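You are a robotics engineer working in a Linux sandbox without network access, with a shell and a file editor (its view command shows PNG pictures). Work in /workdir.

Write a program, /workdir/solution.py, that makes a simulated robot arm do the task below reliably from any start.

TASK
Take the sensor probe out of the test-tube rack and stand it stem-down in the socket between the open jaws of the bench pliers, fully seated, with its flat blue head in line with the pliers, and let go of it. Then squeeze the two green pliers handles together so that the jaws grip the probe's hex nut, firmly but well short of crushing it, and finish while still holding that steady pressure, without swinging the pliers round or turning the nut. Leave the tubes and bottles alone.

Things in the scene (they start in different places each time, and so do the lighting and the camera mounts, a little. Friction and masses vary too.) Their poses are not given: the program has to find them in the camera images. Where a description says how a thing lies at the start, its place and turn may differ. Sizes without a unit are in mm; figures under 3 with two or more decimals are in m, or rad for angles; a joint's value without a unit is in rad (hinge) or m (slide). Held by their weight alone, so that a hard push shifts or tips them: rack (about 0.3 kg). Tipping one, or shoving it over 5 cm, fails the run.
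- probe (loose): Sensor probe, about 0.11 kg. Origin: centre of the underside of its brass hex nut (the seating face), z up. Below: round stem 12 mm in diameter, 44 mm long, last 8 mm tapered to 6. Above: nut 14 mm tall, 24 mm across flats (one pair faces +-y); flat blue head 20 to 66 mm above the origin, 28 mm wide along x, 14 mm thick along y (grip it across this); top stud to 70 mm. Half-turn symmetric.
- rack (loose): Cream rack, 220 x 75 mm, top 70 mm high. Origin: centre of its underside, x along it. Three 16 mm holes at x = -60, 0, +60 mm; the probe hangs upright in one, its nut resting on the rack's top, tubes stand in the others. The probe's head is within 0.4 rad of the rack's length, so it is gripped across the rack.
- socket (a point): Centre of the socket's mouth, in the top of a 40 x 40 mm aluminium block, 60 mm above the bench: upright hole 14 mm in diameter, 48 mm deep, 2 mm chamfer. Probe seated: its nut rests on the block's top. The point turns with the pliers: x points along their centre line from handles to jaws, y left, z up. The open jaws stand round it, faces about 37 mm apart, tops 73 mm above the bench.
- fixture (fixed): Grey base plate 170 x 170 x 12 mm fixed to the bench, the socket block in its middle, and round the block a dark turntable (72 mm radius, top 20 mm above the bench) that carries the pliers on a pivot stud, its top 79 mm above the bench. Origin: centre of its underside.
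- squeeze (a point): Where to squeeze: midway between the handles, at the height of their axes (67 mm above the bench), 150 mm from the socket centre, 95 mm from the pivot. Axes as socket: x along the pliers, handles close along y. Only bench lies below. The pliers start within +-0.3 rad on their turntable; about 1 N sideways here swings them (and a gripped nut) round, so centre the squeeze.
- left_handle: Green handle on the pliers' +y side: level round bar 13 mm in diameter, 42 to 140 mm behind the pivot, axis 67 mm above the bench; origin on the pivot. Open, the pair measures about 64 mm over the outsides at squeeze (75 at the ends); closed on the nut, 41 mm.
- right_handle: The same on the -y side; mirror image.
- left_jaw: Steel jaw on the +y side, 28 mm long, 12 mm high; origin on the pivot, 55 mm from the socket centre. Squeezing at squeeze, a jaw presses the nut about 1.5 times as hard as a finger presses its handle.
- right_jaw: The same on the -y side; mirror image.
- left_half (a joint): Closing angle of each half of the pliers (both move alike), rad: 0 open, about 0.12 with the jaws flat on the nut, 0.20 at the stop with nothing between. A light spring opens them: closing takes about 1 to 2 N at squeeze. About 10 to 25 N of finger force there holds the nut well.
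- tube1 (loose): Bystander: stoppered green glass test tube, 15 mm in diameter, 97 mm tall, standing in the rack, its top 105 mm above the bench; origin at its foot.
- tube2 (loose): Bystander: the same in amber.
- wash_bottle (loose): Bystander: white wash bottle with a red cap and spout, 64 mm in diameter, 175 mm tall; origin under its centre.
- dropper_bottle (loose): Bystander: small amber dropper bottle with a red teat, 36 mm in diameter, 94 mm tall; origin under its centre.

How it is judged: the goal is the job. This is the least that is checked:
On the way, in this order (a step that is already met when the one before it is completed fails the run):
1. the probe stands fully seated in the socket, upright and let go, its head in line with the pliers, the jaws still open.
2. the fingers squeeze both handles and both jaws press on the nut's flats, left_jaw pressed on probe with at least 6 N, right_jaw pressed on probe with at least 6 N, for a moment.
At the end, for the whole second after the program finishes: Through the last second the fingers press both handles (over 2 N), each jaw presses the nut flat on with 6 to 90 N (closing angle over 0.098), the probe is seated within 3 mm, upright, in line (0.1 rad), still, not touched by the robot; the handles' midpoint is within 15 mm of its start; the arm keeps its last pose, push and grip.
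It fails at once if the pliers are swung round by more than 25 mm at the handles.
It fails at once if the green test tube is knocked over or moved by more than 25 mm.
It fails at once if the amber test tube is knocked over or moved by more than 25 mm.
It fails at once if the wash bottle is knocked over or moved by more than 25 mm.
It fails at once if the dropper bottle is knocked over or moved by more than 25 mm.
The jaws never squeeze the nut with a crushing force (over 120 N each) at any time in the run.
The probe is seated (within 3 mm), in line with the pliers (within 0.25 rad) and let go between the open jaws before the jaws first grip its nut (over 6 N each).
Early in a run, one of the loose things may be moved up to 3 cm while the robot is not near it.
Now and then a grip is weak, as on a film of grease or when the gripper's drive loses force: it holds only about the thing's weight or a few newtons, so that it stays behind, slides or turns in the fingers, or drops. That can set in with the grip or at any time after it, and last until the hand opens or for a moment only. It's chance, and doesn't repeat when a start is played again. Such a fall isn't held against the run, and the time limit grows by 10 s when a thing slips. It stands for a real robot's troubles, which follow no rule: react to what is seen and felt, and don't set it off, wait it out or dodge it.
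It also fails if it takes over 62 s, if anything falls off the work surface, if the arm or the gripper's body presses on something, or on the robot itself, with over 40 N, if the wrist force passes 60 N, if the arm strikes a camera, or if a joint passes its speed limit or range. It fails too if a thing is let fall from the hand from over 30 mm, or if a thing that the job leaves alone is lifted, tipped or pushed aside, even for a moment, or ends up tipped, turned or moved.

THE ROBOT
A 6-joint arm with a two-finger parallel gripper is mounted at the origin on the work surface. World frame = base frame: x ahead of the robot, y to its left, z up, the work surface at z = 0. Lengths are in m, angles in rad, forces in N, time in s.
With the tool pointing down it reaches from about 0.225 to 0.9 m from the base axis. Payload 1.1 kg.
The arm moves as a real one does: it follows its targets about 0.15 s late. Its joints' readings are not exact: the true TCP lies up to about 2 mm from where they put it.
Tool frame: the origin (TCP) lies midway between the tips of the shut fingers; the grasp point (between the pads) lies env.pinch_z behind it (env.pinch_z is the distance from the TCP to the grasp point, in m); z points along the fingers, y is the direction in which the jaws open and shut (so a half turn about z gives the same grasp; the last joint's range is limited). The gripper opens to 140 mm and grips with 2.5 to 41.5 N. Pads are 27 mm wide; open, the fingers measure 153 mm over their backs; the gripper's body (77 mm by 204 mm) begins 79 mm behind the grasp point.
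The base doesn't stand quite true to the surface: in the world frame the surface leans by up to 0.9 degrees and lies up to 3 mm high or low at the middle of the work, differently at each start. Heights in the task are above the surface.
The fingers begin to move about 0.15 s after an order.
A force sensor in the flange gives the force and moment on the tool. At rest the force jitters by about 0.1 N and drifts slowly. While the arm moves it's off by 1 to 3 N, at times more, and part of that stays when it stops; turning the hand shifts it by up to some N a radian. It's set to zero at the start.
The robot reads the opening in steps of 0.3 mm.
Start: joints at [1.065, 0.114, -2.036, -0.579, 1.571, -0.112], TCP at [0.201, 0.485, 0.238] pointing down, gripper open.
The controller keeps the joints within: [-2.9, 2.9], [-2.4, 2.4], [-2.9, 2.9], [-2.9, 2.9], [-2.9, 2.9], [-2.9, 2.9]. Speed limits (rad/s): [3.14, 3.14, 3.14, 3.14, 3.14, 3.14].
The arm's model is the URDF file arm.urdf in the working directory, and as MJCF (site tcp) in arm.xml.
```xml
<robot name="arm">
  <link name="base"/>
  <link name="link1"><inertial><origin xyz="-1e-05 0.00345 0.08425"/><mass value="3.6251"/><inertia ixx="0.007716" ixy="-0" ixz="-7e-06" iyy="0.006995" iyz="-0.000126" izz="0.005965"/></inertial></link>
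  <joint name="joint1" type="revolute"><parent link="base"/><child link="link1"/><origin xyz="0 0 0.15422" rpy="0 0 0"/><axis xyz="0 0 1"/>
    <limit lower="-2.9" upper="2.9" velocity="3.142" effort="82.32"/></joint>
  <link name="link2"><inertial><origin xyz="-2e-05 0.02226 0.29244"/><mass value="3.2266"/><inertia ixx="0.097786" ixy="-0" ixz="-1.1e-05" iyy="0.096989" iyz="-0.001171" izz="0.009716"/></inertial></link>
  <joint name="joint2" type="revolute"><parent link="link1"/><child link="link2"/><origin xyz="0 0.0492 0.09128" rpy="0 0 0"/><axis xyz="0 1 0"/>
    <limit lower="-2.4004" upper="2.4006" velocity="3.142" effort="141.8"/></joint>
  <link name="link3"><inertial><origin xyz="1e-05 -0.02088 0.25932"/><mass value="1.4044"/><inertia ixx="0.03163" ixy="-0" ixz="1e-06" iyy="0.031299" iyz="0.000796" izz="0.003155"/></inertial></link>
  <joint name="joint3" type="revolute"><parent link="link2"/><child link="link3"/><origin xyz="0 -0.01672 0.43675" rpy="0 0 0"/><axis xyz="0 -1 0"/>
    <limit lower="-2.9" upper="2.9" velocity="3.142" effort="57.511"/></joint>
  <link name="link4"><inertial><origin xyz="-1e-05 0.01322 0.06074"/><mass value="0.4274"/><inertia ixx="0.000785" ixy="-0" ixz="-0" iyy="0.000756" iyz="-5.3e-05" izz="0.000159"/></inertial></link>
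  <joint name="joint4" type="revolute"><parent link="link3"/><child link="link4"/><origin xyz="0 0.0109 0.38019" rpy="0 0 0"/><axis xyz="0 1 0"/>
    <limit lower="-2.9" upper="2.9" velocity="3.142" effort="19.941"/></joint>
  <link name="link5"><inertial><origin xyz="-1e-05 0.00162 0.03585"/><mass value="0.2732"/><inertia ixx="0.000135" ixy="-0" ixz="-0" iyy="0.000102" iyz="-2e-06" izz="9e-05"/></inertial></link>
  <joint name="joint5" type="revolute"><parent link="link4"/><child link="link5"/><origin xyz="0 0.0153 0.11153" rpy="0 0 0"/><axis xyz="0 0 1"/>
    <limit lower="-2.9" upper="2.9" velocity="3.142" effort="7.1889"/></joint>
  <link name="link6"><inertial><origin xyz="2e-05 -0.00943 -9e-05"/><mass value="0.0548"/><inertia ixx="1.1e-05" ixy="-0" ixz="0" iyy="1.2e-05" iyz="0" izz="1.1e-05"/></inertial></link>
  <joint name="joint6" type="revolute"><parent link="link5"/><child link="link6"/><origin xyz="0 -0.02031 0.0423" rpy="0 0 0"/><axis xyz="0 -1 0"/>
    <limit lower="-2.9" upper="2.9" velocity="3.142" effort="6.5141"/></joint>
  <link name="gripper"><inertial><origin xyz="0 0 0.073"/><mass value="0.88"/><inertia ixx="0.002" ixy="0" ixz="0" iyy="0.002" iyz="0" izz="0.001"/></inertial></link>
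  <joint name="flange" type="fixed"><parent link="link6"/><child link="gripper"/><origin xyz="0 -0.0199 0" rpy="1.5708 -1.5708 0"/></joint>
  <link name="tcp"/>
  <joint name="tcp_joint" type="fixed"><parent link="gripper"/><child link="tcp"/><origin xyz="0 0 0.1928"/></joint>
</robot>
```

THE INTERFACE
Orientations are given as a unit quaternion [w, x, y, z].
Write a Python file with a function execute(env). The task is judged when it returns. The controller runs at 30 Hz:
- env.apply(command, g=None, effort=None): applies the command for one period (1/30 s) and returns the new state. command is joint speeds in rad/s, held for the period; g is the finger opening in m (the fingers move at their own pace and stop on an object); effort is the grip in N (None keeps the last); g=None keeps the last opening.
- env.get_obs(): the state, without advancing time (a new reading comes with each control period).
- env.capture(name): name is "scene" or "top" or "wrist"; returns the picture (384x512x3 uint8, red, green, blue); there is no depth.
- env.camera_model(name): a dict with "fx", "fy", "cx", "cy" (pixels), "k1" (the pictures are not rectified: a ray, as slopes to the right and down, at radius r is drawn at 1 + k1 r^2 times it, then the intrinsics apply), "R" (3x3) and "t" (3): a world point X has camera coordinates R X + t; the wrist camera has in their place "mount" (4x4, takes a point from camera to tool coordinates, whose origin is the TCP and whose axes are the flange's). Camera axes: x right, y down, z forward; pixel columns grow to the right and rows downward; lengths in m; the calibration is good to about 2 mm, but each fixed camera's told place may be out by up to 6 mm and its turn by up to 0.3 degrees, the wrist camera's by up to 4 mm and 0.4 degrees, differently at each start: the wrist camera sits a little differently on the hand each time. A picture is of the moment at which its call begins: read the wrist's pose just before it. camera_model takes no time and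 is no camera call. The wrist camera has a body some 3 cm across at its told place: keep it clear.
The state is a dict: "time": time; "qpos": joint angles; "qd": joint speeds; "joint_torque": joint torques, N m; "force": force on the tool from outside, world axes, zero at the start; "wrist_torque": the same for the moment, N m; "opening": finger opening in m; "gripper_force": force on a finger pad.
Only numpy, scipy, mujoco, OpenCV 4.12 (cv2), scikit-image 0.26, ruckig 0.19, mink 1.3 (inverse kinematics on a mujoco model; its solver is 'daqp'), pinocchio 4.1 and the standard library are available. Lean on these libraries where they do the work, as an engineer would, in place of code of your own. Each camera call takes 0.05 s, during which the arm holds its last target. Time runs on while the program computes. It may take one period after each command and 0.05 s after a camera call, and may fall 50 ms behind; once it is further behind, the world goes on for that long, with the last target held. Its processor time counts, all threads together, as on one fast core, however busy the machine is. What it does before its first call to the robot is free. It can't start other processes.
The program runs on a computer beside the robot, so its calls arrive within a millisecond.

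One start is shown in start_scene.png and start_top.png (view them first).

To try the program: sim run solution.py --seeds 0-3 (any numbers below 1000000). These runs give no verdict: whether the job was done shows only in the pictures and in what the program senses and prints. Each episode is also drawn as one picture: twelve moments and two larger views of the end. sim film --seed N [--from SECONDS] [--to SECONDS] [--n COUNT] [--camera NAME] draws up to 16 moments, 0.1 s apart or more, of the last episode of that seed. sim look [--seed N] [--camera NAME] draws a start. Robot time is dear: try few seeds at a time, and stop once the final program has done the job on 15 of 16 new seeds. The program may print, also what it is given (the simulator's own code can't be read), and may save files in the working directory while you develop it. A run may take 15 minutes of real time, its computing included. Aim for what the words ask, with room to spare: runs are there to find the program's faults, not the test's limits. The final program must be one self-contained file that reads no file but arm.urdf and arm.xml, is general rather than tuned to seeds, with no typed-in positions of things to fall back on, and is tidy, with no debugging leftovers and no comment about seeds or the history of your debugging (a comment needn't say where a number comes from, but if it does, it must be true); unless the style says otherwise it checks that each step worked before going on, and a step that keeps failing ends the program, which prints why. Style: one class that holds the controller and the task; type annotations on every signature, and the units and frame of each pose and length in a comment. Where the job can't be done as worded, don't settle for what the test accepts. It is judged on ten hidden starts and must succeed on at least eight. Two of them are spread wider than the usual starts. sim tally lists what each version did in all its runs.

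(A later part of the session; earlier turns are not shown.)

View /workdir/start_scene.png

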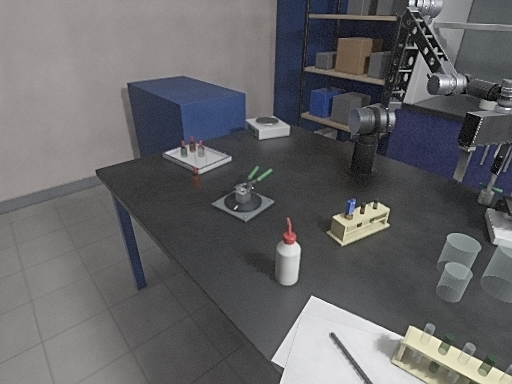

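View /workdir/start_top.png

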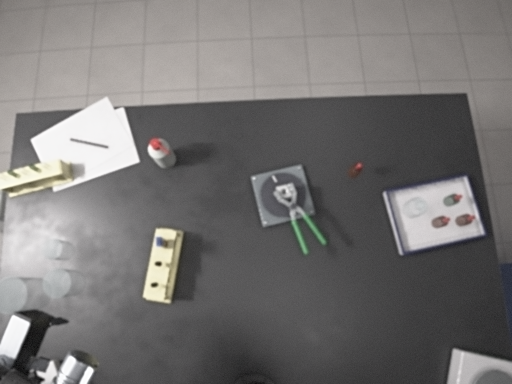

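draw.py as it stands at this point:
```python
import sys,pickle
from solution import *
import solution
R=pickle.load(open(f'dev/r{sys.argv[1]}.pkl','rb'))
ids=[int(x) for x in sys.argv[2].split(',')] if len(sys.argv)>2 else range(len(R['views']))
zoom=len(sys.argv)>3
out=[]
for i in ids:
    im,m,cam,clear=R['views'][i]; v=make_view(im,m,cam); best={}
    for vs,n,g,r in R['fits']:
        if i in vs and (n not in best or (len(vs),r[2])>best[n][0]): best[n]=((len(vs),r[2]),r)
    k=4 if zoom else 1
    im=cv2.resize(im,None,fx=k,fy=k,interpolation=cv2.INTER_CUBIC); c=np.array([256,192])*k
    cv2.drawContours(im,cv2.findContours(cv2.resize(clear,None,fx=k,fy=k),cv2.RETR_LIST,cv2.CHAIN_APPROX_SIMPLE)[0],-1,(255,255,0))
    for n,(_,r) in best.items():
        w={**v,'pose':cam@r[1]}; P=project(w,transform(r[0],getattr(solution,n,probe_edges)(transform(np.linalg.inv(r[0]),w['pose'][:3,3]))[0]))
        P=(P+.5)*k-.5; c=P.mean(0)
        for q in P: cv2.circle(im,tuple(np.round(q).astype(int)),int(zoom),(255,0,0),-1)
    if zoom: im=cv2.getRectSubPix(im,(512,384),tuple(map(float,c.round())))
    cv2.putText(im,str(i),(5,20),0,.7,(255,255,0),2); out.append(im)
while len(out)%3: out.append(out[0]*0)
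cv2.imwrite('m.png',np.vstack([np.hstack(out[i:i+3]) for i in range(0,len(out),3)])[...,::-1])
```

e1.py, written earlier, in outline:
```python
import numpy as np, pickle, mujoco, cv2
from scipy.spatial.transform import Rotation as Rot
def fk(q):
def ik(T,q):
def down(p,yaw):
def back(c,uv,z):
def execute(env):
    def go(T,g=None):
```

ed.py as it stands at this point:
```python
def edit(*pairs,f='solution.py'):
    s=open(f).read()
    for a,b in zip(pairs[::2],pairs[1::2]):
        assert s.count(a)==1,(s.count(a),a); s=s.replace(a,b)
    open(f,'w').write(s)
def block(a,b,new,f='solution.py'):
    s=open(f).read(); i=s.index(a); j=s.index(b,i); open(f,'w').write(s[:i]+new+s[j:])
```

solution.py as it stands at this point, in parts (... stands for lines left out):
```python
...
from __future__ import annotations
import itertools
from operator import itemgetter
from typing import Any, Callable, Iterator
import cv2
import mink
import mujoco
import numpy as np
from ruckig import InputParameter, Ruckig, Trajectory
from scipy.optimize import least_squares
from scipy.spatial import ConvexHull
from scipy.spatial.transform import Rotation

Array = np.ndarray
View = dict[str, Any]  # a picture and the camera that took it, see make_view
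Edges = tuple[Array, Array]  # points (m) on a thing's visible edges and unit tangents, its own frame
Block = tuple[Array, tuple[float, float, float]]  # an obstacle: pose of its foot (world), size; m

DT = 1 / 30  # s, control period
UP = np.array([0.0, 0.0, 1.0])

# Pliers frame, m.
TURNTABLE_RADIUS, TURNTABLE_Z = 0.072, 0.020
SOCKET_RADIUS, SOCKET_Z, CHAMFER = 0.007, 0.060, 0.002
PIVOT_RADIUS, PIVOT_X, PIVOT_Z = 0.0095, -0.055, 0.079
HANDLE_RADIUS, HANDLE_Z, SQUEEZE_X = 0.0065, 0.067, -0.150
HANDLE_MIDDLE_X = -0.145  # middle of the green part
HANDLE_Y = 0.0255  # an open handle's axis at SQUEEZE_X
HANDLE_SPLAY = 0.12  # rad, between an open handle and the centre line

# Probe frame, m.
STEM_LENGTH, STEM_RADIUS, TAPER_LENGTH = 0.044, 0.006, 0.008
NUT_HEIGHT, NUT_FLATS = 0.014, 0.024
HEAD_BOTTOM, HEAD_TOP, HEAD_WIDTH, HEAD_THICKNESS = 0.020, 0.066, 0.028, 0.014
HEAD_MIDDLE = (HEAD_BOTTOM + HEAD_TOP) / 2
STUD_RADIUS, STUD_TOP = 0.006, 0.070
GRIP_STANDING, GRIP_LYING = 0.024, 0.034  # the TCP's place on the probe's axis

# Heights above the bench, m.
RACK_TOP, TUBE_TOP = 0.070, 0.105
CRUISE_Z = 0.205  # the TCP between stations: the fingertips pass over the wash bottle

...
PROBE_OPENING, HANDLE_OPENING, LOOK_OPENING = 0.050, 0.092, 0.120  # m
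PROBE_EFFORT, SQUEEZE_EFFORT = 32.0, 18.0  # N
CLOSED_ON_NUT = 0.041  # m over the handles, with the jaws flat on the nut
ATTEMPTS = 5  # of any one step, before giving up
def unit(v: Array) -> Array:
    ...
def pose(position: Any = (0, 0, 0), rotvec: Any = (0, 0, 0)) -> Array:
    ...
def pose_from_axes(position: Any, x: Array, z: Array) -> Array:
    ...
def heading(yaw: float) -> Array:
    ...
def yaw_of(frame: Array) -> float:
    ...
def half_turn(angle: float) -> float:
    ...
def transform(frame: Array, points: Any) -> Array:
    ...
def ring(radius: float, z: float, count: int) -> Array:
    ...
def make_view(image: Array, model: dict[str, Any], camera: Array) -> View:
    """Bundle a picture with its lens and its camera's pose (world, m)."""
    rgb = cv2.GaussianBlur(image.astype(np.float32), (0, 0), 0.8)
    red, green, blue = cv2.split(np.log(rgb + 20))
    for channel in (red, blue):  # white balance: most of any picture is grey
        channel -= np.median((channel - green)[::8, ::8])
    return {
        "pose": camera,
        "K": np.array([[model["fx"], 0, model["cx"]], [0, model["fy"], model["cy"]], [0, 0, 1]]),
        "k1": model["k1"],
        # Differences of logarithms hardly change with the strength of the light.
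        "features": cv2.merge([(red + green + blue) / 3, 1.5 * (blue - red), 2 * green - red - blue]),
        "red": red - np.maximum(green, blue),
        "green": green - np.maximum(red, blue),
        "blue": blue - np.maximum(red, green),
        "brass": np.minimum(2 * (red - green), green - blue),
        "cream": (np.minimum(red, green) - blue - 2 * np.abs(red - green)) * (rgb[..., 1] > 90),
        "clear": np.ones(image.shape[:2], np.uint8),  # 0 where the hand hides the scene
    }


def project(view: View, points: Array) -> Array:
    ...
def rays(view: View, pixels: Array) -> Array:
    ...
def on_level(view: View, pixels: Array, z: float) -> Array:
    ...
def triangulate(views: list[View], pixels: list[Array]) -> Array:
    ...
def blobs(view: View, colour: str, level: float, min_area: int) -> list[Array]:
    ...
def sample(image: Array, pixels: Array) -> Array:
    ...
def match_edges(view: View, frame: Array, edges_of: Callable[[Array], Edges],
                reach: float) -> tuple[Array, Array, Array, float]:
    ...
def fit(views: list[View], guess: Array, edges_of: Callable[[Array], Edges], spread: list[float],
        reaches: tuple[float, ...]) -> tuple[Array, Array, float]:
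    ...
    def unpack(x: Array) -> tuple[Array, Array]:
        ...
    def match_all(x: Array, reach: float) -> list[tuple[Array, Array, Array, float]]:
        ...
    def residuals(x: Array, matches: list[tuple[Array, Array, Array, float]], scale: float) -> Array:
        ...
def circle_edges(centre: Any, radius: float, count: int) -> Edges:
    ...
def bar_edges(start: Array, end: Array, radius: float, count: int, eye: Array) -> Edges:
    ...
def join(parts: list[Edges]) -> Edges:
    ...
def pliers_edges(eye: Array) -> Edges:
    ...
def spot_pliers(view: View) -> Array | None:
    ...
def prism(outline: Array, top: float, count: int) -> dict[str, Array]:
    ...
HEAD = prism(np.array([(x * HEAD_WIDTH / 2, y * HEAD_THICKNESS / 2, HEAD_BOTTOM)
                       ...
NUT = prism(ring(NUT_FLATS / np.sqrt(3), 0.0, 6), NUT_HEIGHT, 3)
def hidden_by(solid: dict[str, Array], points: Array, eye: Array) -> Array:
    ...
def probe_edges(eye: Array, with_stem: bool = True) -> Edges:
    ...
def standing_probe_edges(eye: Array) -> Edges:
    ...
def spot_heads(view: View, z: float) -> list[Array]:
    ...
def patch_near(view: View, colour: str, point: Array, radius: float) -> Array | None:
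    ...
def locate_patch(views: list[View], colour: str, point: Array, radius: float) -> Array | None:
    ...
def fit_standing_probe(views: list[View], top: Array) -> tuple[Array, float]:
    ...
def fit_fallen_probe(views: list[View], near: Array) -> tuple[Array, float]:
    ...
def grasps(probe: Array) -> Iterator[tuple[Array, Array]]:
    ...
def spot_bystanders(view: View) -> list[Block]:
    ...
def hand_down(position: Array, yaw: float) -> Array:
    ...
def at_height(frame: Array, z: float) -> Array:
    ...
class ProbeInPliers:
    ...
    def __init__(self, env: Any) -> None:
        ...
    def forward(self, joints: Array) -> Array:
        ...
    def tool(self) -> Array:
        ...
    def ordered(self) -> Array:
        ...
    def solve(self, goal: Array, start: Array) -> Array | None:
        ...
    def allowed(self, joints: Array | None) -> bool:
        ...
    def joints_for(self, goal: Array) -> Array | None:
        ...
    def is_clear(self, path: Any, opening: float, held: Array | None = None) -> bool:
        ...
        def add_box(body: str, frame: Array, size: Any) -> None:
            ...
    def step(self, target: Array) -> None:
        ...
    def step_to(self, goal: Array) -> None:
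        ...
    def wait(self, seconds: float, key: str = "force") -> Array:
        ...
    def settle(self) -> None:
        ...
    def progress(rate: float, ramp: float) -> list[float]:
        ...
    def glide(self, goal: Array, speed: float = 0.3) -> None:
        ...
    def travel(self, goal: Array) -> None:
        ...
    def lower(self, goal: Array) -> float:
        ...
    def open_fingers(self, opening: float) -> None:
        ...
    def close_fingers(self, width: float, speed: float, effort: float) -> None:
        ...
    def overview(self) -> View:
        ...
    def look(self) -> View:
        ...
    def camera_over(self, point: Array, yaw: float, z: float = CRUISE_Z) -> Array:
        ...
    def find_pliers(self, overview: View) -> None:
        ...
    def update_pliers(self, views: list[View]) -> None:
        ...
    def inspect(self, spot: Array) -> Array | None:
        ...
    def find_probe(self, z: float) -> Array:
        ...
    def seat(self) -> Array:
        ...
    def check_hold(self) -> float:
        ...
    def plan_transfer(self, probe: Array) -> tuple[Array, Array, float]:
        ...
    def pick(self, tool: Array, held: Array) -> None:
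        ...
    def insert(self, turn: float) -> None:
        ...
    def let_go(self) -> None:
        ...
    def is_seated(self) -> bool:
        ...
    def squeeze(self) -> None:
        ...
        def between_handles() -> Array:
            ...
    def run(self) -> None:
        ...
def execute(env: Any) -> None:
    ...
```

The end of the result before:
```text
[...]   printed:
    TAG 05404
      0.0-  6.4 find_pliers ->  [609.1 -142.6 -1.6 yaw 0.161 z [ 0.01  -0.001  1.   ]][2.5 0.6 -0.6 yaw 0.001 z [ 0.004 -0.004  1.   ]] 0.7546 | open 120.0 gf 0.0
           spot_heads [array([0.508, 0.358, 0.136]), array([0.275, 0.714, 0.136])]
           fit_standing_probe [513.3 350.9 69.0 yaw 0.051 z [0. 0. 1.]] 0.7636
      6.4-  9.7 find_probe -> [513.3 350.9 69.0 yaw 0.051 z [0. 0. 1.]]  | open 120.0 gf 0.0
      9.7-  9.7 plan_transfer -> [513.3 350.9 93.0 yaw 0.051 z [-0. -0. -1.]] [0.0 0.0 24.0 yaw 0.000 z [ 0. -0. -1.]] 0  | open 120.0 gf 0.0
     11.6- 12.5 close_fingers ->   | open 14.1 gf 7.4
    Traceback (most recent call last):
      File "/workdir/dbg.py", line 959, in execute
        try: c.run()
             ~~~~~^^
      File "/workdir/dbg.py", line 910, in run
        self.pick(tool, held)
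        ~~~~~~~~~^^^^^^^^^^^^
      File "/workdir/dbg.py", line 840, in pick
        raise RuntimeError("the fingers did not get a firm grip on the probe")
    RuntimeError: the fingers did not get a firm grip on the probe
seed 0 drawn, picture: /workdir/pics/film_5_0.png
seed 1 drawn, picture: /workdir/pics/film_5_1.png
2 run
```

```bash
cd /workdir; python draw.py 36913 1,2,4,6,7,8,9,10,11,12; cp m.png m0.png; python draw.py 36913 6,7,8,9,10,11 z
cat > lg.py <<'E'
import sys,pickle,numpy as np
from e1 import fk
np.set_printoptions(precision=1,suppress=True,linewidth=150)
R=pickle.load(open(f'dev/r{sys.argv[1]}.pkl','rb'))
for s,t,g in [l for l in R['log'] if float(sys.argv[2])<l[0]['time']<float(sys.argv[3])][::int(sys.argv[4])]:
    print('%.2f'%s['time'],fk(s['qpos'])[:3,3]*1e3,fk(t)[:3,3]*1e3,s['force'],s['wrist_torque']*1e3,'%.1f %.1f %.1f'%(g*1e3,s['opening']*1e3,s['gripper_force']))
E
python lg.py 05404 11.9 13 1; echo; python lg.py 36913 11.9 13.3 2; echo;python lg.py 36913 16.3 20.2 3; echo; python lg.py 36913 24 27 3
```

View /workdir/m0.png

View /workdir/m.png

```text
11.93 [514.4 350.7  93.6] [513.3 350.2  92.1] [-7.2 -0.7  0.2] [-18.   37.9 -39.6] 23.3 37.9 0.0
11.96 [514.3 350.7  93.5] [513.3 350.2  92.1] [-7.2 -0.7  0.3] [-18.7  32.  -40.2] 20.7 35.3 0.0
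11.99 [514.3 350.6  93.4] [513.3 350.2  92.1] [-6.9 -1.1  0.3] [-17.3  31.4 -43.3] 18.0 32.7 0.0
12.03 [514.3 350.6  93.3] [513.3 350.2  92.1] [-7.1 -0.9  0. ] [-19.8  36.5 -42.2] 15.3 29.8 0.0
12.06 [514.3 350.6  93.3] [513.3 350.2  92.1] [-7.3 -0.6  0.3] [-15.7  31.3 -33.1] 12.7 27.3 0.0
12.09 [514.3 350.6  93.3] [513.3 350.2  92.1] [-7.  -0.8  0.1] [-11.   23.6 -33.6] 10.0 24.7 0.0
12.12 [514.3 350.6  93.2] [513.3 350.2  92.1] [-7.  -0.9 -0. ] [-16.5  29.  -45.2] 7.3 21.8 0.0
12.16 [514.3 350.6  93.2] [513.3 350.2  92.1] [-7.1 -0.6  0.2] [-17.4  27.4 -43.1] 0.0 19.2 0.0
12.19 [514.3 350.5  93.2] [513.3 350.2  92.1] [-7.3 -0.6  0.2] [-14.7  35.2 -42.9] 0.0 16.6 0.0
12.22 [514.2 350.6  93.2] [513.3 350.2  92.1] [-7.7  0.3  0.8] [ 18.3  57.7 -39.9] 0.0 14.1 1.2
12.26 [514.3 350.6  93.2] [513.3 350.2  92.1] [-7.3 -0.3  0.5] [-45.2   7.8 -36.7] 0.0 13.8 32.0
12.29 [514.3 350.6  93.2] [513.3 350.2  92.1] [-7.2 -0.6  0.7] [-16.   10.7 -38.5] 0.0 13.8 32.0
12.32 [514.3 350.6  93.2] [513.3 350.2  92.1] [-7.1 -0.6  0.4] [-23.2  26.2 -40.4] 0.0 13.8 32.0
12.36 [514.3 350.6  93.2] [513.3 350.2  92.1] [-7.2 -0.4  0.4] [-30.5  12.8 -40.2] 0.0 13.8 32.0
12.39 [514.3 350.6  93.2] [513.3 350.2  92.1] [-7.  -0.8  0.2] [-32.6   3.2 -39.5] 0.0 13.8 32.0
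12.43 [514.3 350.6  93.2] [513.3 350.2  92.1] [-7.3 -0.6  0.4] [-17.2  13.5 -45.6] 0.0 14.1 18.0
12.46 [514.3 350.6  93.2] [513.3 350.2  92.1] [-7.5 -0.6  0.4] [  1.5  14.5 -38.6] 0.0 14.1 9.1
12.49 [514.2 350.6  93.2] [513.3 350.2  92.1] [-7.2 -0.5  0.6] [ 12.9  16.7 -47.3] 0.0 14.1 7.7
12.53 [514.2 350.6  93.2] [513.3 350.2  92.1] [-7.3 -0.6  0.3] [  7.2  11.1 -38. ] 0.0 14.1 7.4

11.93 [376.  305.2  98.8] [375.1 304.7  97.8] [ 6.5 -3.7  0.1] [-129.9 -223.   -53.6] 23.3 37.9 0.0
12.00 [376.  305.2  98.6] [375.1 304.7  97.8] [ 6.3 -3.6 -0. ] [-130.5 -224.8  -46.7] 18.0 32.7 0.0
12.07 [376.  305.2  98.5] [375.1 304.7  97.8] [ 6.6 -3.9 -0.1] [-132.4 -218.9  -56.7] 12.7 27.3 0.0
12.13 [375.9 305.2  98.5] [375.1 304.7  97.8] [ 6.2 -3.7 -0.2] [-122.8 -215.1  -42.9] 7.3 21.8 0.0
12.20 [375.9 305.2  98.4] [375.1 304.7  97.8] [ 6.5 -3.3  0.1] [  11.4 -229.2  -43.8] 0.0 16.6 0.3
12.27 [375.9 305.2  98.4] [375.1 304.7  97.8] [ 6.1 -4.1  0.4] [-163.6 -254.3  -52.8] 0.0 13.8 32.0
12.33 [375.9 305.2  98.4] [375.1 304.7  97.8] [ 6.4 -3.5  0.5] [-162.5 -235.7  -48.9] 0.0 13.8 32.0
12.40 [375.9 305.2  98.4] [375.1 304.7  97.8] [ 6.1 -3.6  0.4] [-153.2 -230.5  -54.4] 0.0 13.8 32.0
12.47 [375.9 305.2  98.4] [375.1 304.7  97.8] [ 6.2 -3.5  0.3] [-156.1 -232.8  -58.7] 0.0 13.8 32.0
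12.53 [375.9 305.2  98.4] [375.1 304.7  97.8] [ 6.3 -3.5  0.4] [-165.8 -228.6  -63.8] 0.0 13.8 32.0
12.60 [375.9 305.2  98.4] [375.1 304.7  98. ] [ 6.6 -3.8  0.3] [-157.4 -233.6  -41.6] 0.0 13.8 32.0
12.67 [375.9 305.2  98.4] [375.  304.6  99.4] [ 5.9 -3.8  0.3] [-154.1 -240.   -54.9] 0.0 13.8 32.0
12.73 [375.8 305.2  98.5] [374.8 304.6 102.6] [ 6.  -3.4 -1. ] [ -97.1 -235.7  -52.2] 0.0 13.8 32.0
12.80 [374.8 304.6  99. ] [374.5 304.6 106.5] [ 6.4 -3.  -2.1] [ -41.  -292.9  -56.3] 0.0 13.8 32.0
12.87 [374.2 304.2 101.5] [374.3 304.5 110. ] [ 6.  -3.5 -1.9] [ -33.5 -287.   -50.9] 0.0 13.8 32.0
12.93 [374.3 304.2 105.5] [374.1 304.5 111.9] [ 6.1 -3.8 -1.7] [-129.3 -205.   -46.5] 0.0 13.8 32.0
13.00 [374.7 304.5 109.4] [374.1 304.5 112.2] [ 6.4 -4.2 -1.1] [-126.5 -222.2  -57.4] 0.0 13.8 32.0
13.07 [375.1 304.7 111.9] [374.1 304.5 112.2] [ 6.7 -3.2 -1. ] [-126.5 -223.   -55.8] 0.0 13.8 32.0
13.13 [375.2 304.7 112.7] [374.1 304.5 112.2] [ 6.  -3.5 -0.9] [-132.5 -218.4  -55.1] 0.0 13.8 32.0
13.20 [375.  304.6 112.7] [374.1 304.5 112.2] [ 6.2 -3.5 -1.2] [-133.6 -217.4  -53.4] 0.0 13.8 32.0
13.27 [374.9 304.5 112.6] [374.1 304.5 112.2] [ 6.  -3.6 -1.6] [-136.1 -205.4  -48.9] 0.0 13.8 32.0

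16.33 [ 583.8 -145.6  135.1] [ 582.8 -145.5  133.8] [ 8.2 -9.1 -0.9] [-324.4 -277.8 -106.3] 0.0 13.8 32.0
16.43 [ 584.2 -145.9  135.4] [ 582.8 -145.5  133.8] [ 7.9 -9.6 -0.9] [-324.5 -286.2 -112.8] 0.0 13.8 32.0
16.53 [ 584.  -145.9  135.3] [ 582.8 -145.5  133.8] [ 8. -9. -1.] [-324.2 -288.5 -106.4] 0.0 13.8 32.0
16.63 [ 583.9 -145.9  135.1] [ 582.8 -145.5  133.2] [ 8.2 -9.1 -1.2] [-313.7 -281.  -110.7] 0.0 13.8 32.0
16.73 [ 583.8 -145.8  134.7] [ 582.8 -145.5  130.8] [ 8.4 -8.5 -0.7] [-316.9 -289.9 -113.9] 0.0 13.8 32.0
16.83 [ 583.7 -145.8  132.8] [ 582.8 -145.5  127.8] [ 8.5 -8.8 -1.1] [-317.4 -290.  -107.9] 0.0 13.8 32.0
16.93 [ 583.9 -145.9  129.9] [ 582.8 -145.5  124.8] [ 9.1 -9.7 -1.2] [-338.  -303.2 -118.9] 0.0 13.8 32.0
17.03 [ 583.6 -145.8  126.6] [ 582.8 -145.5  121.8] [ 8.2 -9.2 -0.2] [-325.7 -296.4 -105.2] 0.0 13.8 32.0
17.13 [ 583.6 -145.8  123.5] [ 582.8 -145.5  118.8] [ 8.3 -8.9 -0.3] [-321.3 -287.5 -103. ] 0.0 13.8 32.0
17.23 [ 583.6 -145.8  120.6] [ 582.8 -145.5  115.9] [ 8.2 -9.3 -0.6] [-216.6 -214.  -109.1] 0.0 13.8 32.0
17.33 [ 583.5 -145.7  117.5] [ 582.8 -145.5  112.9] [ 8.1 -8.7 -1.3] [-200.7 -224.  -109.5] 0.0 13.8 32.0
17.43 [ 583.5 -145.7  114.5] [ 582.8 -145.5  109.9] [ 7.8 -8.7 -1.5] [-141.  -186.3 -117.1] 0.0 13.8 32.0
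17.53 [ 583.5 -145.6  111.5] [ 582.8 -145.5  106.9] [ 8.  -7.9 -2.1] [ -94.3 -153.6 -108.7] 0.0 13.8 32.0
17.63 [ 583.5 -145.6  108.5] [ 582.8 -145.5  103.9] [ 7.8 -7.2 -1.5] [ -11.1 -125.1 -100. ] 0.0 13.8 32.0
17.73 [ 583.4 -145.6  105.5] [ 582.7 -145.5  100.9] [ 7.3 -7.2 -1. ] [  48.6 -105.8 -106.4] 0.0 13.8 32.0
17.83 [ 583.5 -145.6  102.6] [ 582.7 -145.5   98.2] [ 7.6 -7.  -0.6] [  99.7  -87.2 -105.8] 0.0 13.8 32.0
17.93 [ 583.4 -145.6   99.8] [ 582.7 -145.4   96.1] [ 7.7 -6.9 -0.1] [ 136.6  -90.3 -110.6] 0.0 13.8 32.0
18.03 [ 583.4 -145.6   97.4] [ 582.7 -145.4   94.2] [ 7.5 -7.1 -0.3] [ 196.1  -79.8 -107. ] 0.0 13.8 32.0
18.13 [ 583.5 -145.6   95.4] [ 582.7 -145.3   92.4] [ 7.1 -6.7 -0.4] [ 257.3  -35.6 -102.5] 0.0 13.8 32.0
18.23 [ 583.4 -145.5   93.6] [ 582.7 -145.3   90.8] [ 6.8 -7.4 -0.7] [ 289.5   -0.3 -100.2] 0.0 13.8 32.0
18.33 [ 583.5 -145.5   91.9] [ 582.7 -145.3   89.2] [ 7.5 -6.9 -0.2] [ 334.3    0.2 -117.5] 0.0 13.8 32.0
18.43 [ 583.4 -145.5   90.3] [ 582.7 -145.2   88.1] [ 6.8 -6.4 -0.1] [ 362.1   -0.2 -112.1] 0.0 13.8 32.0
18.53 [ 583.4 -145.5   89.1] [ 582.7 -145.1   87.2] [ 7.1 -6.3  0.2] [ 386.5    3.4 -105.7] 0.0 13.8 32.0
18.63 [ 583.4 -145.5   88.2] [ 582.7 -145.    86.6] [ 7.1 -5.8 -0.8] [ 443.    25.6 -103.3] 0.0 13.8 32.0
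18.73 [ 583.4 -145.5   87.5] [ 582.7 -144.9   86.1] [ 7.  -5.5 -0.1] [ 476.4   29.1 -100.4] 0.0 13.8 32.0
18.83 [ 583.5 -145.5   86.9] [ 582.7 -144.8   85.7] [ 6.8 -5.7 -0.3] [ 391.3   40.1 -101.1] 0.0 13.8 32.0
18.93 [ 583.5 -145.4   86.5] [ 582.7 -144.6   85.2] [ 7.3 -6.6 -0.7] [ 295.7   27.3 -102.5] 0.0 13.8 32.0
19.03 [ 583.5 -145.4   86.1] [ 582.7 -144.6   84.7] [ 7.1 -7.2 -0.7] [ 207.1   36.2 -113.6] 0.0 13.8 32.0
19.13 [ 583.5 -145.3   85.6] [ 582.7 -144.6   84. ] [ 7.3 -7.5 -0.5] [ 132.    29.4 -111.3] 0.0 13.8 32.0
19.23 [ 583.5 -145.3   84.9] [ 582.7 -144.6   83.2] [ 6.9 -7.  -0.3] [  80.3   30.1 -108.1] 0.0 13.8 32.0
19.33 [ 583.7 -145.3   84.7] [ 582.7 -144.5   83.2] [ 2.4 -6.2  6. ] [ 332.9 1112.4 -107.7] 0.0 13.8 32.0
19.43 [ 583.7 -145.3   84.7] [ 582.7 -144.5   83.2] [ 2.2 -6.1  7.2] [ 355.7 1207.5 -106. ] 0.0 13.8 32.0
19.53 [ 583.7 -145.3   84.7] [ 582.7 -144.5   83.2] [ 2.1 -6.2  6.9] [ 354.2 1216.  -111. ] 50.0 13.8 32.0
19.63 [ 583.8 -145.4   84.7] [ 582.7 -144.5   83.2] [ 8.6 -8.5 -0.4] [-331.  -306.8 -116. ] 50.0 14.6 0.0
19.73 [ 584.  -145.6   84.5] [ 582.7 -144.5   83.2] [ 8.2 -8.9  0.5] [-313.1 -293.3 -108.5] 50.0 30.7 0.0
19.83 [ 584.  -145.5   84.3] [ 582.7 -144.5   83.2] [ 8.2 -9.   0.1] [-320.7 -287.2 -108.9] 50.0 46.8 0.0
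19.93 [ 584.  -145.4   84.2] [ 582.7 -144.5   83.9] [ 8.2 -8.8 -0.1] [-315.  -286.6 -105.1] 50.0 49.7 0.0
20.03 [ 583.5 -145.1   84. ] [ 582.7 -144.5   92.7] [ 8.5 -9.2 -0.4] [-313.1 -305.3 -109.4] 50.0 49.9 0.0
20.13 [ 581.8 -144.5   88.1] [ 582.8 -144.6  113.4] [ 8.8 -9.8 -1.7] [-324.5 -288.7 -102.2] 50.0 49.9 0.0

24.02 [ 433.7 -128.2   55.4] [ 433.3 -127.9   54.9] [ 8.1 -8.9 -0.4] [-333.3 -292.4 -112.5] 74.0 91.3 0.0
24.12 [ 433.6 -128.1   55.2] [ 433.3 -127.9   54.9] [ 8.4 -9.  -0.1] [-334.2 -297.6 -106.7] 72.3 77.8 0.0
24.22 [ 433.7 -128.    55.2] [ 433.3 -127.9   54.9] [ 8.7 -9.   0.1] [-336.5 -303.2 -111.2] 69.8 74.3 0.0
24.32 [ 433.9 -128.1   55.3] [ 433.3 -127.9   54.9] [ 8.4 -9.2 -0.1] [-338.  -305.4 -112.9] 67.3 71.8 0.0
24.42 [ 434.1 -128.2   55.3] [ 433.3 -127.9   54.9] [ 8.5 -9.3  0. ] [-330.7 -301.2 -116.8] 64.8 69.5 0.0
24.52 [ 434.1 -128.3   55.4] [ 433.3 -127.9   54.9] [ 7.7 -9.9  0.1] [-433.  -167.6 -115. ] 62.3 66.9 1.1
24.62 [ 433.9 -128.3   55.3] [ 433.3 -127.9   54.9] [ 6.  -8.8  0.4] [-340.7  170.  -113.6] 59.8 64.3 1.3
24.72 [ 433.9 -128.3   55.2] [ 433.3 -127.9   54.9] [ 5.5 -9.1  0.2] [-319.5  222.6 -108.5] 57.3 62.0 1.4
24.82 [ 433.9 -128.3   55.2] [ 433.3 -127.9   54.9] [ 5.2 -8.9  0.1] [-303.4  268.7 -111.3] 54.8 59.4 1.5
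24.92 [ 433.9 -128.3   55.2] [ 433.3 -127.9   54.9] [ 5.3 -8.8  0. ] [-293.1  305.1 -111. ] 52.3 56.8 1.6
25.02 [ 433.8 -128.3   55.2] [ 433.3 -127.9   54.9] [ 5.  -8.8  0.1] [-291.7  359.4 -111.5] 49.8 54.2 1.8
25.12 [ 433.8 -128.3   55.1] [ 433.3 -127.9   54.9] [ 4.7 -9.1  0. ] [-274.5  421.3 -113.3] 47.3 51.9 1.9
25.22 [ 433.8 -128.3   55.1] [ 433.3 -127.9   54.9] [ 4.6 -8.9  0.1] [-250.7  477.8 -106.3] 44.8 49.4 2.0
25.32 [ 433.8 -128.3   55.1] [ 433.3 -127.9   54.9] [ 4.3 -8.8 -0.1] [-237.9  535.1 -108.3] 42.3 46.8 2.1
25.42 [ 433.7 -128.3   55. ] [ 433.3 -127.9   54.9] [ 4.1 -8.6  0.2] [-243.5  599.6 -100.4] 39.8 44.5 2.2
25.52 [ 433.6 -128.3   55. ] [ 433.3 -127.9   54.9] [ 3.2 -8.4  0.6] [-201.3  742.9  -92.8] 37.3 41.9 2.5
25.62 [ 433.5 -128.3   55. ] [ 433.3 -127.9   54.9] [ 0.9 -7.8  3.8] [ -31.  1221.4  -73.2] 0.0 39.6 18.3
25.72 [ 433.5 -128.3   55. ] [ 433.3 -127.9   54.9] [ 0.9 -7.5  3.8] [ -56.4 1143.   -81.8] 0.0 39.6 18.0
25.82 [ 433.5 -128.3   55. ] [ 433.3 -127.9   54.9] [ 0.9 -7.8  3.9] [ -54.3 1143.7  -75.9] 0.0 39.6 18.0
25.92 [ 433.5 -128.3   55. ] [ 433.3 -127.9   54.9] [ 1.2 -7.7  3.8] [ -55.6 1145.1  -78.1] 0.0 39.6 18.0
26.02 [ 433.5 -128.3   55. ] [ 433.3 -127.9   54.9] [ 1.2 -7.8  3.9] [ -58.3 1141.8  -76.1] 0.0 39.6 18.0
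26.12 [ 433.5 -128.3   55. ] [ 433.3 -127.9   54.9] [ 1.  -7.9  3.9] [ -53.3 1146.6  -84.7] 0.0 39.6 18.0
26.22 [ 433.5 -128.3   55. ] [ 433.3 -127.9   54.9] [ 1.  -7.8  3.8] [ -63.5 1139.7  -74.4] 0.0 39.6 18.0
26.32 [ 433.5 -128.3   55. ] [ 433.3 -127.9   54.9] [ 1.1 -8.   3.9] [ -63.  1139.1  -85.2] 0.0 39.6 18.0
26.42 [ 433.5 -128.3   55. ] [ 433.3 -127.9   54.9] [ 1.3 -7.9  3.9] [ -65.  1146.9  -75.4] 0.0 39.6 18.0
26.52 [ 433.5 -128.3   55. ] [ 433.3 -127.9   54.9] [ 1.  -7.7  3.9] [ -68.9 1150.2  -87.4] 0.0 39.6 18.0
26.62 [ 433.5 -128.3   55. ] [ 433.3 -127.9   54.9] [ 1.2 -7.9  3.8] [ -61.1 1150.4  -74.7] 0.0 39.6 18.0
26.72 [ 433.5 -128.3   55. ] [ 433.3 -127.9   54.9] [ 1.3 -7.8  3.9] [ -55.9 1149.3  -79.1] 0.0 39.6 18.0
26.82 [ 433.5 -128.3   55. ] [ 433.3 -127.9   54.9] [ 1.3 -7.9  4. ] [ -62.4 1143.7  -77.6] 0.0 39.6 18.0
26.92 [ 433.5 -128.3   55. ] [ 433.3 -127.9   54.9] [ 1.2 -7.9  3.9] [ -51.  1145.8  -81.7] 0.0 39.6 18.0
```

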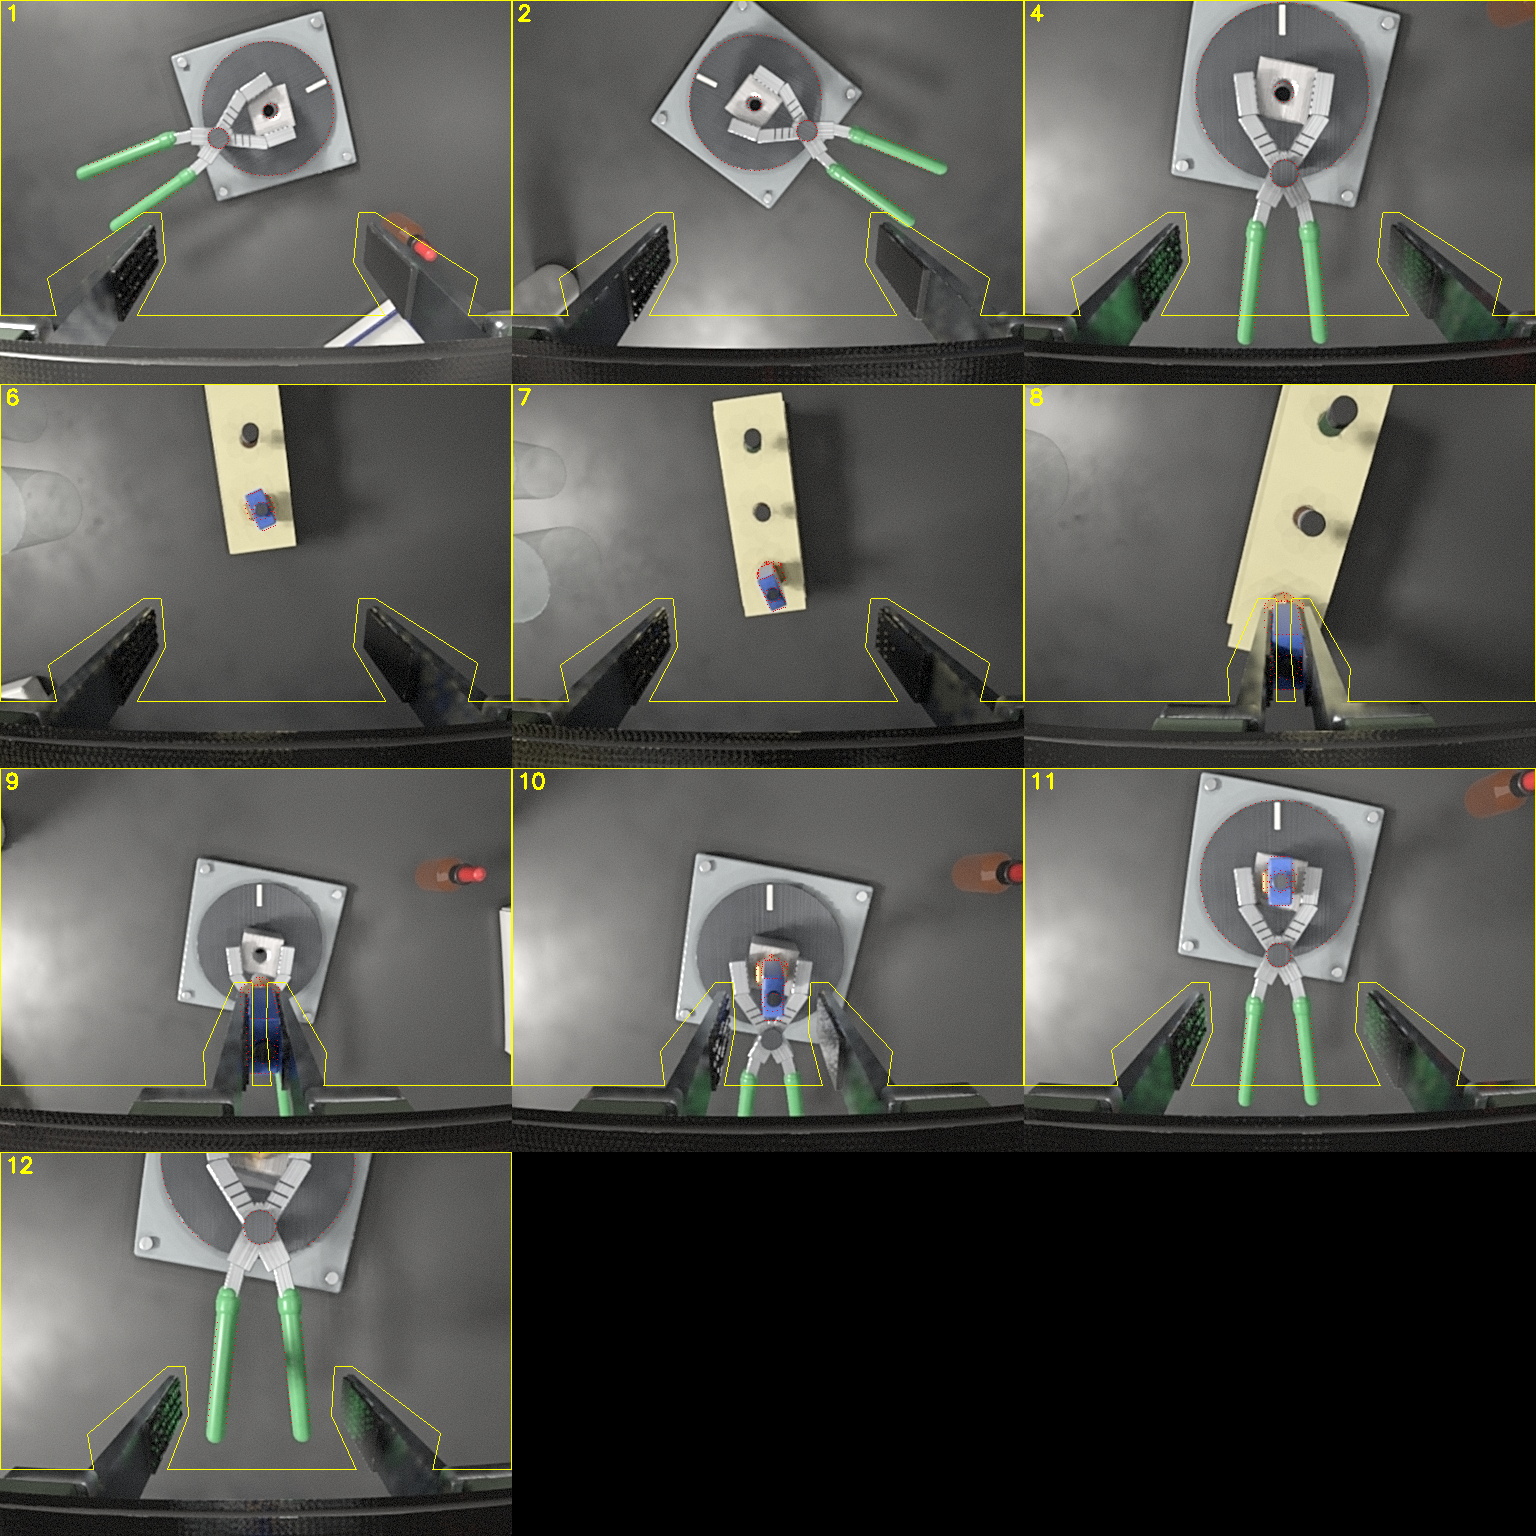

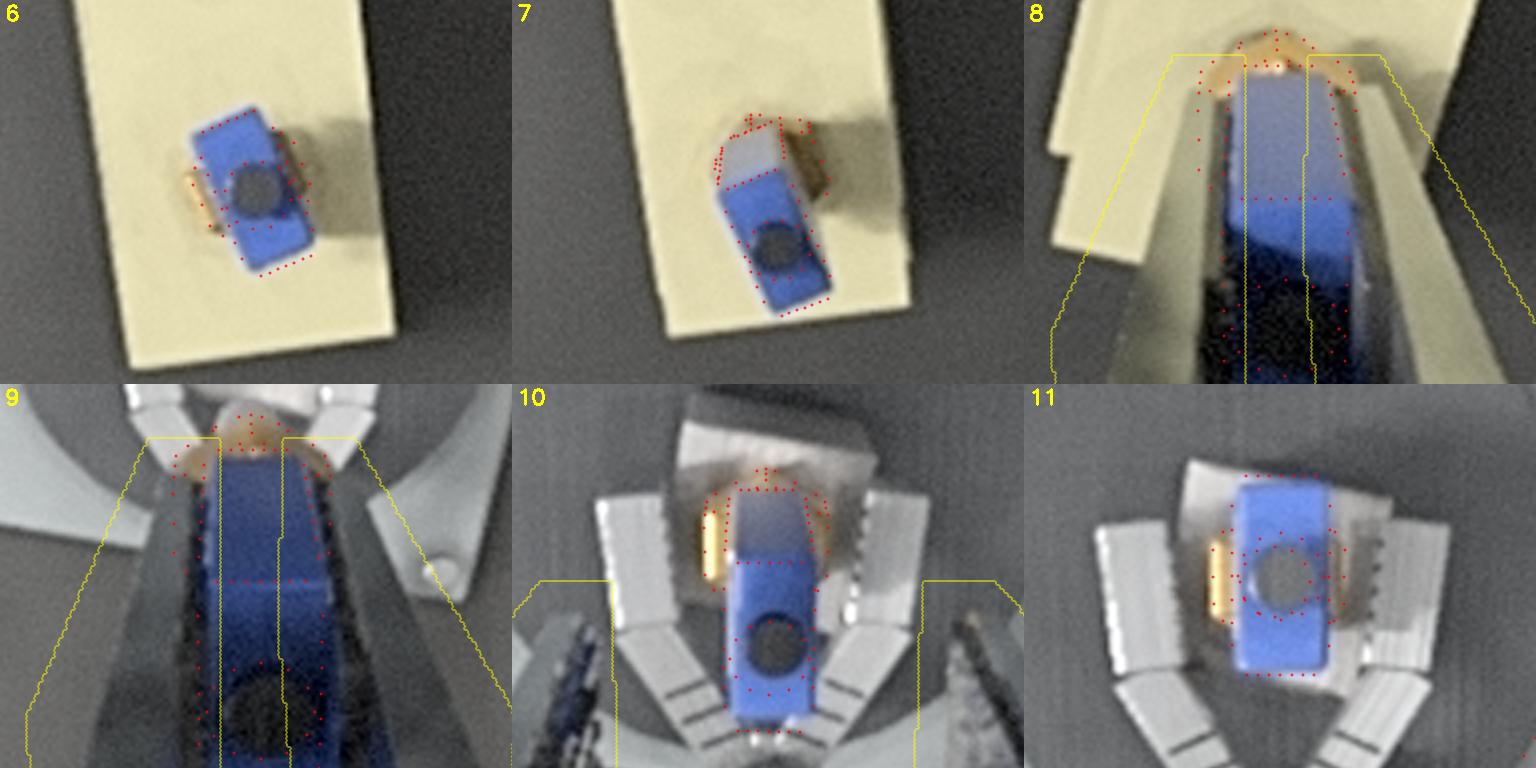

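```bash
cd /workdir; python - <<'E'
from ed import *
edit("STUD_RADIUS, STUD_TOP = 0.006","STUD_RADIUS, STUD_TOP = 0.0048",
'''"features": cv2.merge([(red + green + blue) / 3, 1.5 * (blue - red), 2 * green - red - blue]),''',
'''"features": cv2.transform(np.sqrt(rgb + 20), EDGE_CHANNELS),''',
'''        # Differences of logarithms hardly change with the strength of the light.
''','',
'''        "red": red -''','''        # Differences of logarithms hardly change with the strength of the light.
        "red": red -''',
'''UP = np.array([0.0, 0.0, 1.0])
''','''UP = np.array([0.0, 0.0, 1.0])
# Brightness and two colour contrasts from red, green and blue. Colour counts more: shadows have none.
EDGE_CHANNELS = np.array([[0.06, 0.06, 0.06], [-0.3, 0.0, 0.3], [-0.18, 0.36, -0.18]])
''')
E
cat > t4.py <<'E'
import pickle,solution
from solution import *
np.set_printoptions(precision=3,suppress=True,linewidth=150)
def load(t):
    R=pickle.load(open(f'dev/r{t}.pkl','rb')); return R,[{**make_view(*v[:3]),'clear':v[3]} for v in R['views']]
if __name__=='__main__':
  for r in (.0042,.0045,.0048,.0051):
    solution.STUD_RADIUS=r
    for t,ids,top in (('36913',[6,7],[.375,.305,.136]),('36913',[11,10],[.583,-.144,.126]),('05404',[6,7],[.513,.351,.134])):
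        R,V=load(t); p,a=fit_standing_probe([V[i] for i in ids],np.array(top)); print(r,p[:3,3]*1e3,yaw_of(p),a)
  for t in ('36913','05404'):
    R,V=load(t); p,k,a=fit(V[1:5],R['fits'][0][3][0],pliers_edges,[0.01, 0.01, 0.005, 0.005, 0.005, 0.05] + [0.002] * 3 + [0.003] * 3,(10,6,3,2,2)); print(p[:3,3]*1e3,p[:3,2],yaw_of(p),k[:3,3]*1e3,a)
E
python t4.py; python draw.py 05404 1,2,3,4,6,7 z
```

View /workdir/m.png

```text
0.0042 [375.254 305.56   73.953] 0.48461305035731234 0.7952941176470588
0.0042 [ 584.157 -145.393   62.959] 3.0528886815313014 0.8763636363636363
0.0042 [513.554 350.901  69.692] 0.05793034766939101 0.8422988505747127
0.0045 [375.284 305.588  71.923] 0.48530746372365235 0.7841176470588236
0.0045 [ 584.148 -145.321   62.847] 3.0484850047501686 0.8563636363636363
0.0045 [513.609 350.932  70.923] 0.05562520952212548 0.8852873563218391
0.0048 [375.284 305.627  73.113] 0.4818399723965784 0.7417647058823529
0.0048 [ 584.169 -145.271   63.036] 3.043703764045449 0.825
0.0048 [513.66  350.903  70.138] 0.05865855236012209 0.806551724137931
0.0051 [375.193 305.547  71.648] 0.48611044055628727 0.7082352941176471
0.0051 [ 584.307 -145.226   63.473] 3.0380950988457327 0.765
0.0051 [513.596 350.871  69.569] 0.0598719985602794 0.7778160919540229
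[ 583.32  -143.878    0.176] [ 0.003 -0.007  1.   ] -0.10239482623233072 [-0.92  -0.375 -0.023] 0.924693764062508
[ 609.088 -142.639   -1.213] [0.014 0.    1.   ] 0.160619665707731 [ 2.517  0.793 -0.464] 0.8037892964071857
```

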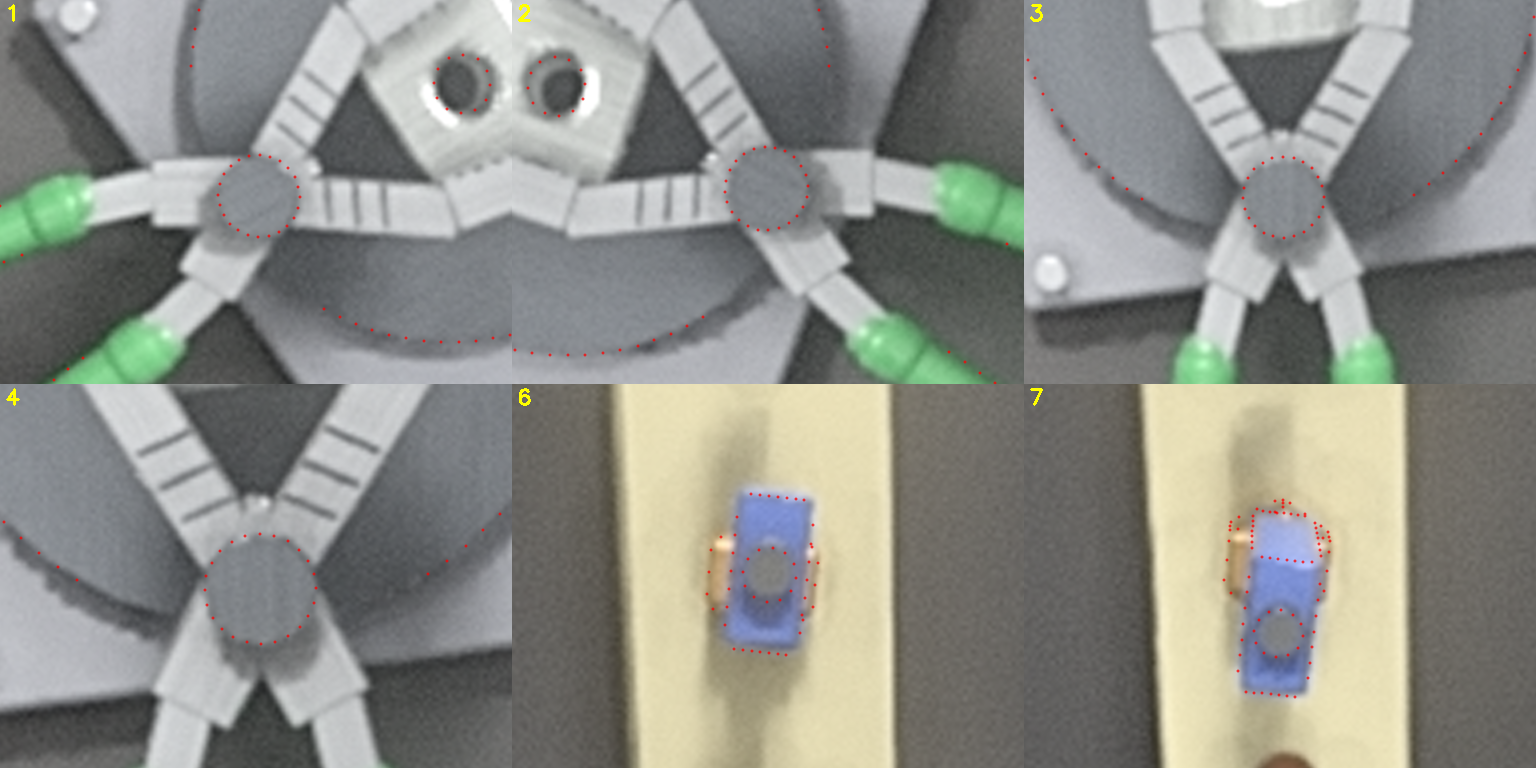

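```bash
cd /workdir; sed -i 's/STUD_TOP = 0.0048/STUD_TOP = 0.0045/' solution.py; cat > t5.py <<'E'
from t4 import *
R,V=load('36913'); P=R['pliers']
for i in (9,10,11,12):
    s=fit([V[i]],P,pliers_edges,[.002,.002,1e-4,1e-4,1e-4,.05],(4,2,2))[0]; d=P[:3,3]-s[:3,3]; print(i,d*1e3,yaw_of(s)); V[i]['pose']=pose(d)@V[i]['pose']
p,a=fit_standing_probe([V[11],V[10]],np.array([.583,-.144,.126])); print(p[:3,3]*1e3,a)
for i in (10,11): print(fit([V[i]],P@pose(.06*UP),standing_probe_edges,[.002,.002,1e-5,1e-4,1e-4,.05],(4,2,2))[0][:3,3]*1e3)
E
python t5.py
```

```text
9 [0.747 0.132 0.002] -0.09827920773978102
10 [ 0.556  0.443 -0.   ] -0.0931325862342081
11 [ 0.092 -0.015 -0.004] -0.10173363106327696
12 [-0.748 -0.333 -0.007] -0.10039621938000891
[ 584.307 -145.139   62.096] 0.8604545454545455
[ 583.359 -144.628   59.921]
[ 584.134 -144.844   59.918]
```

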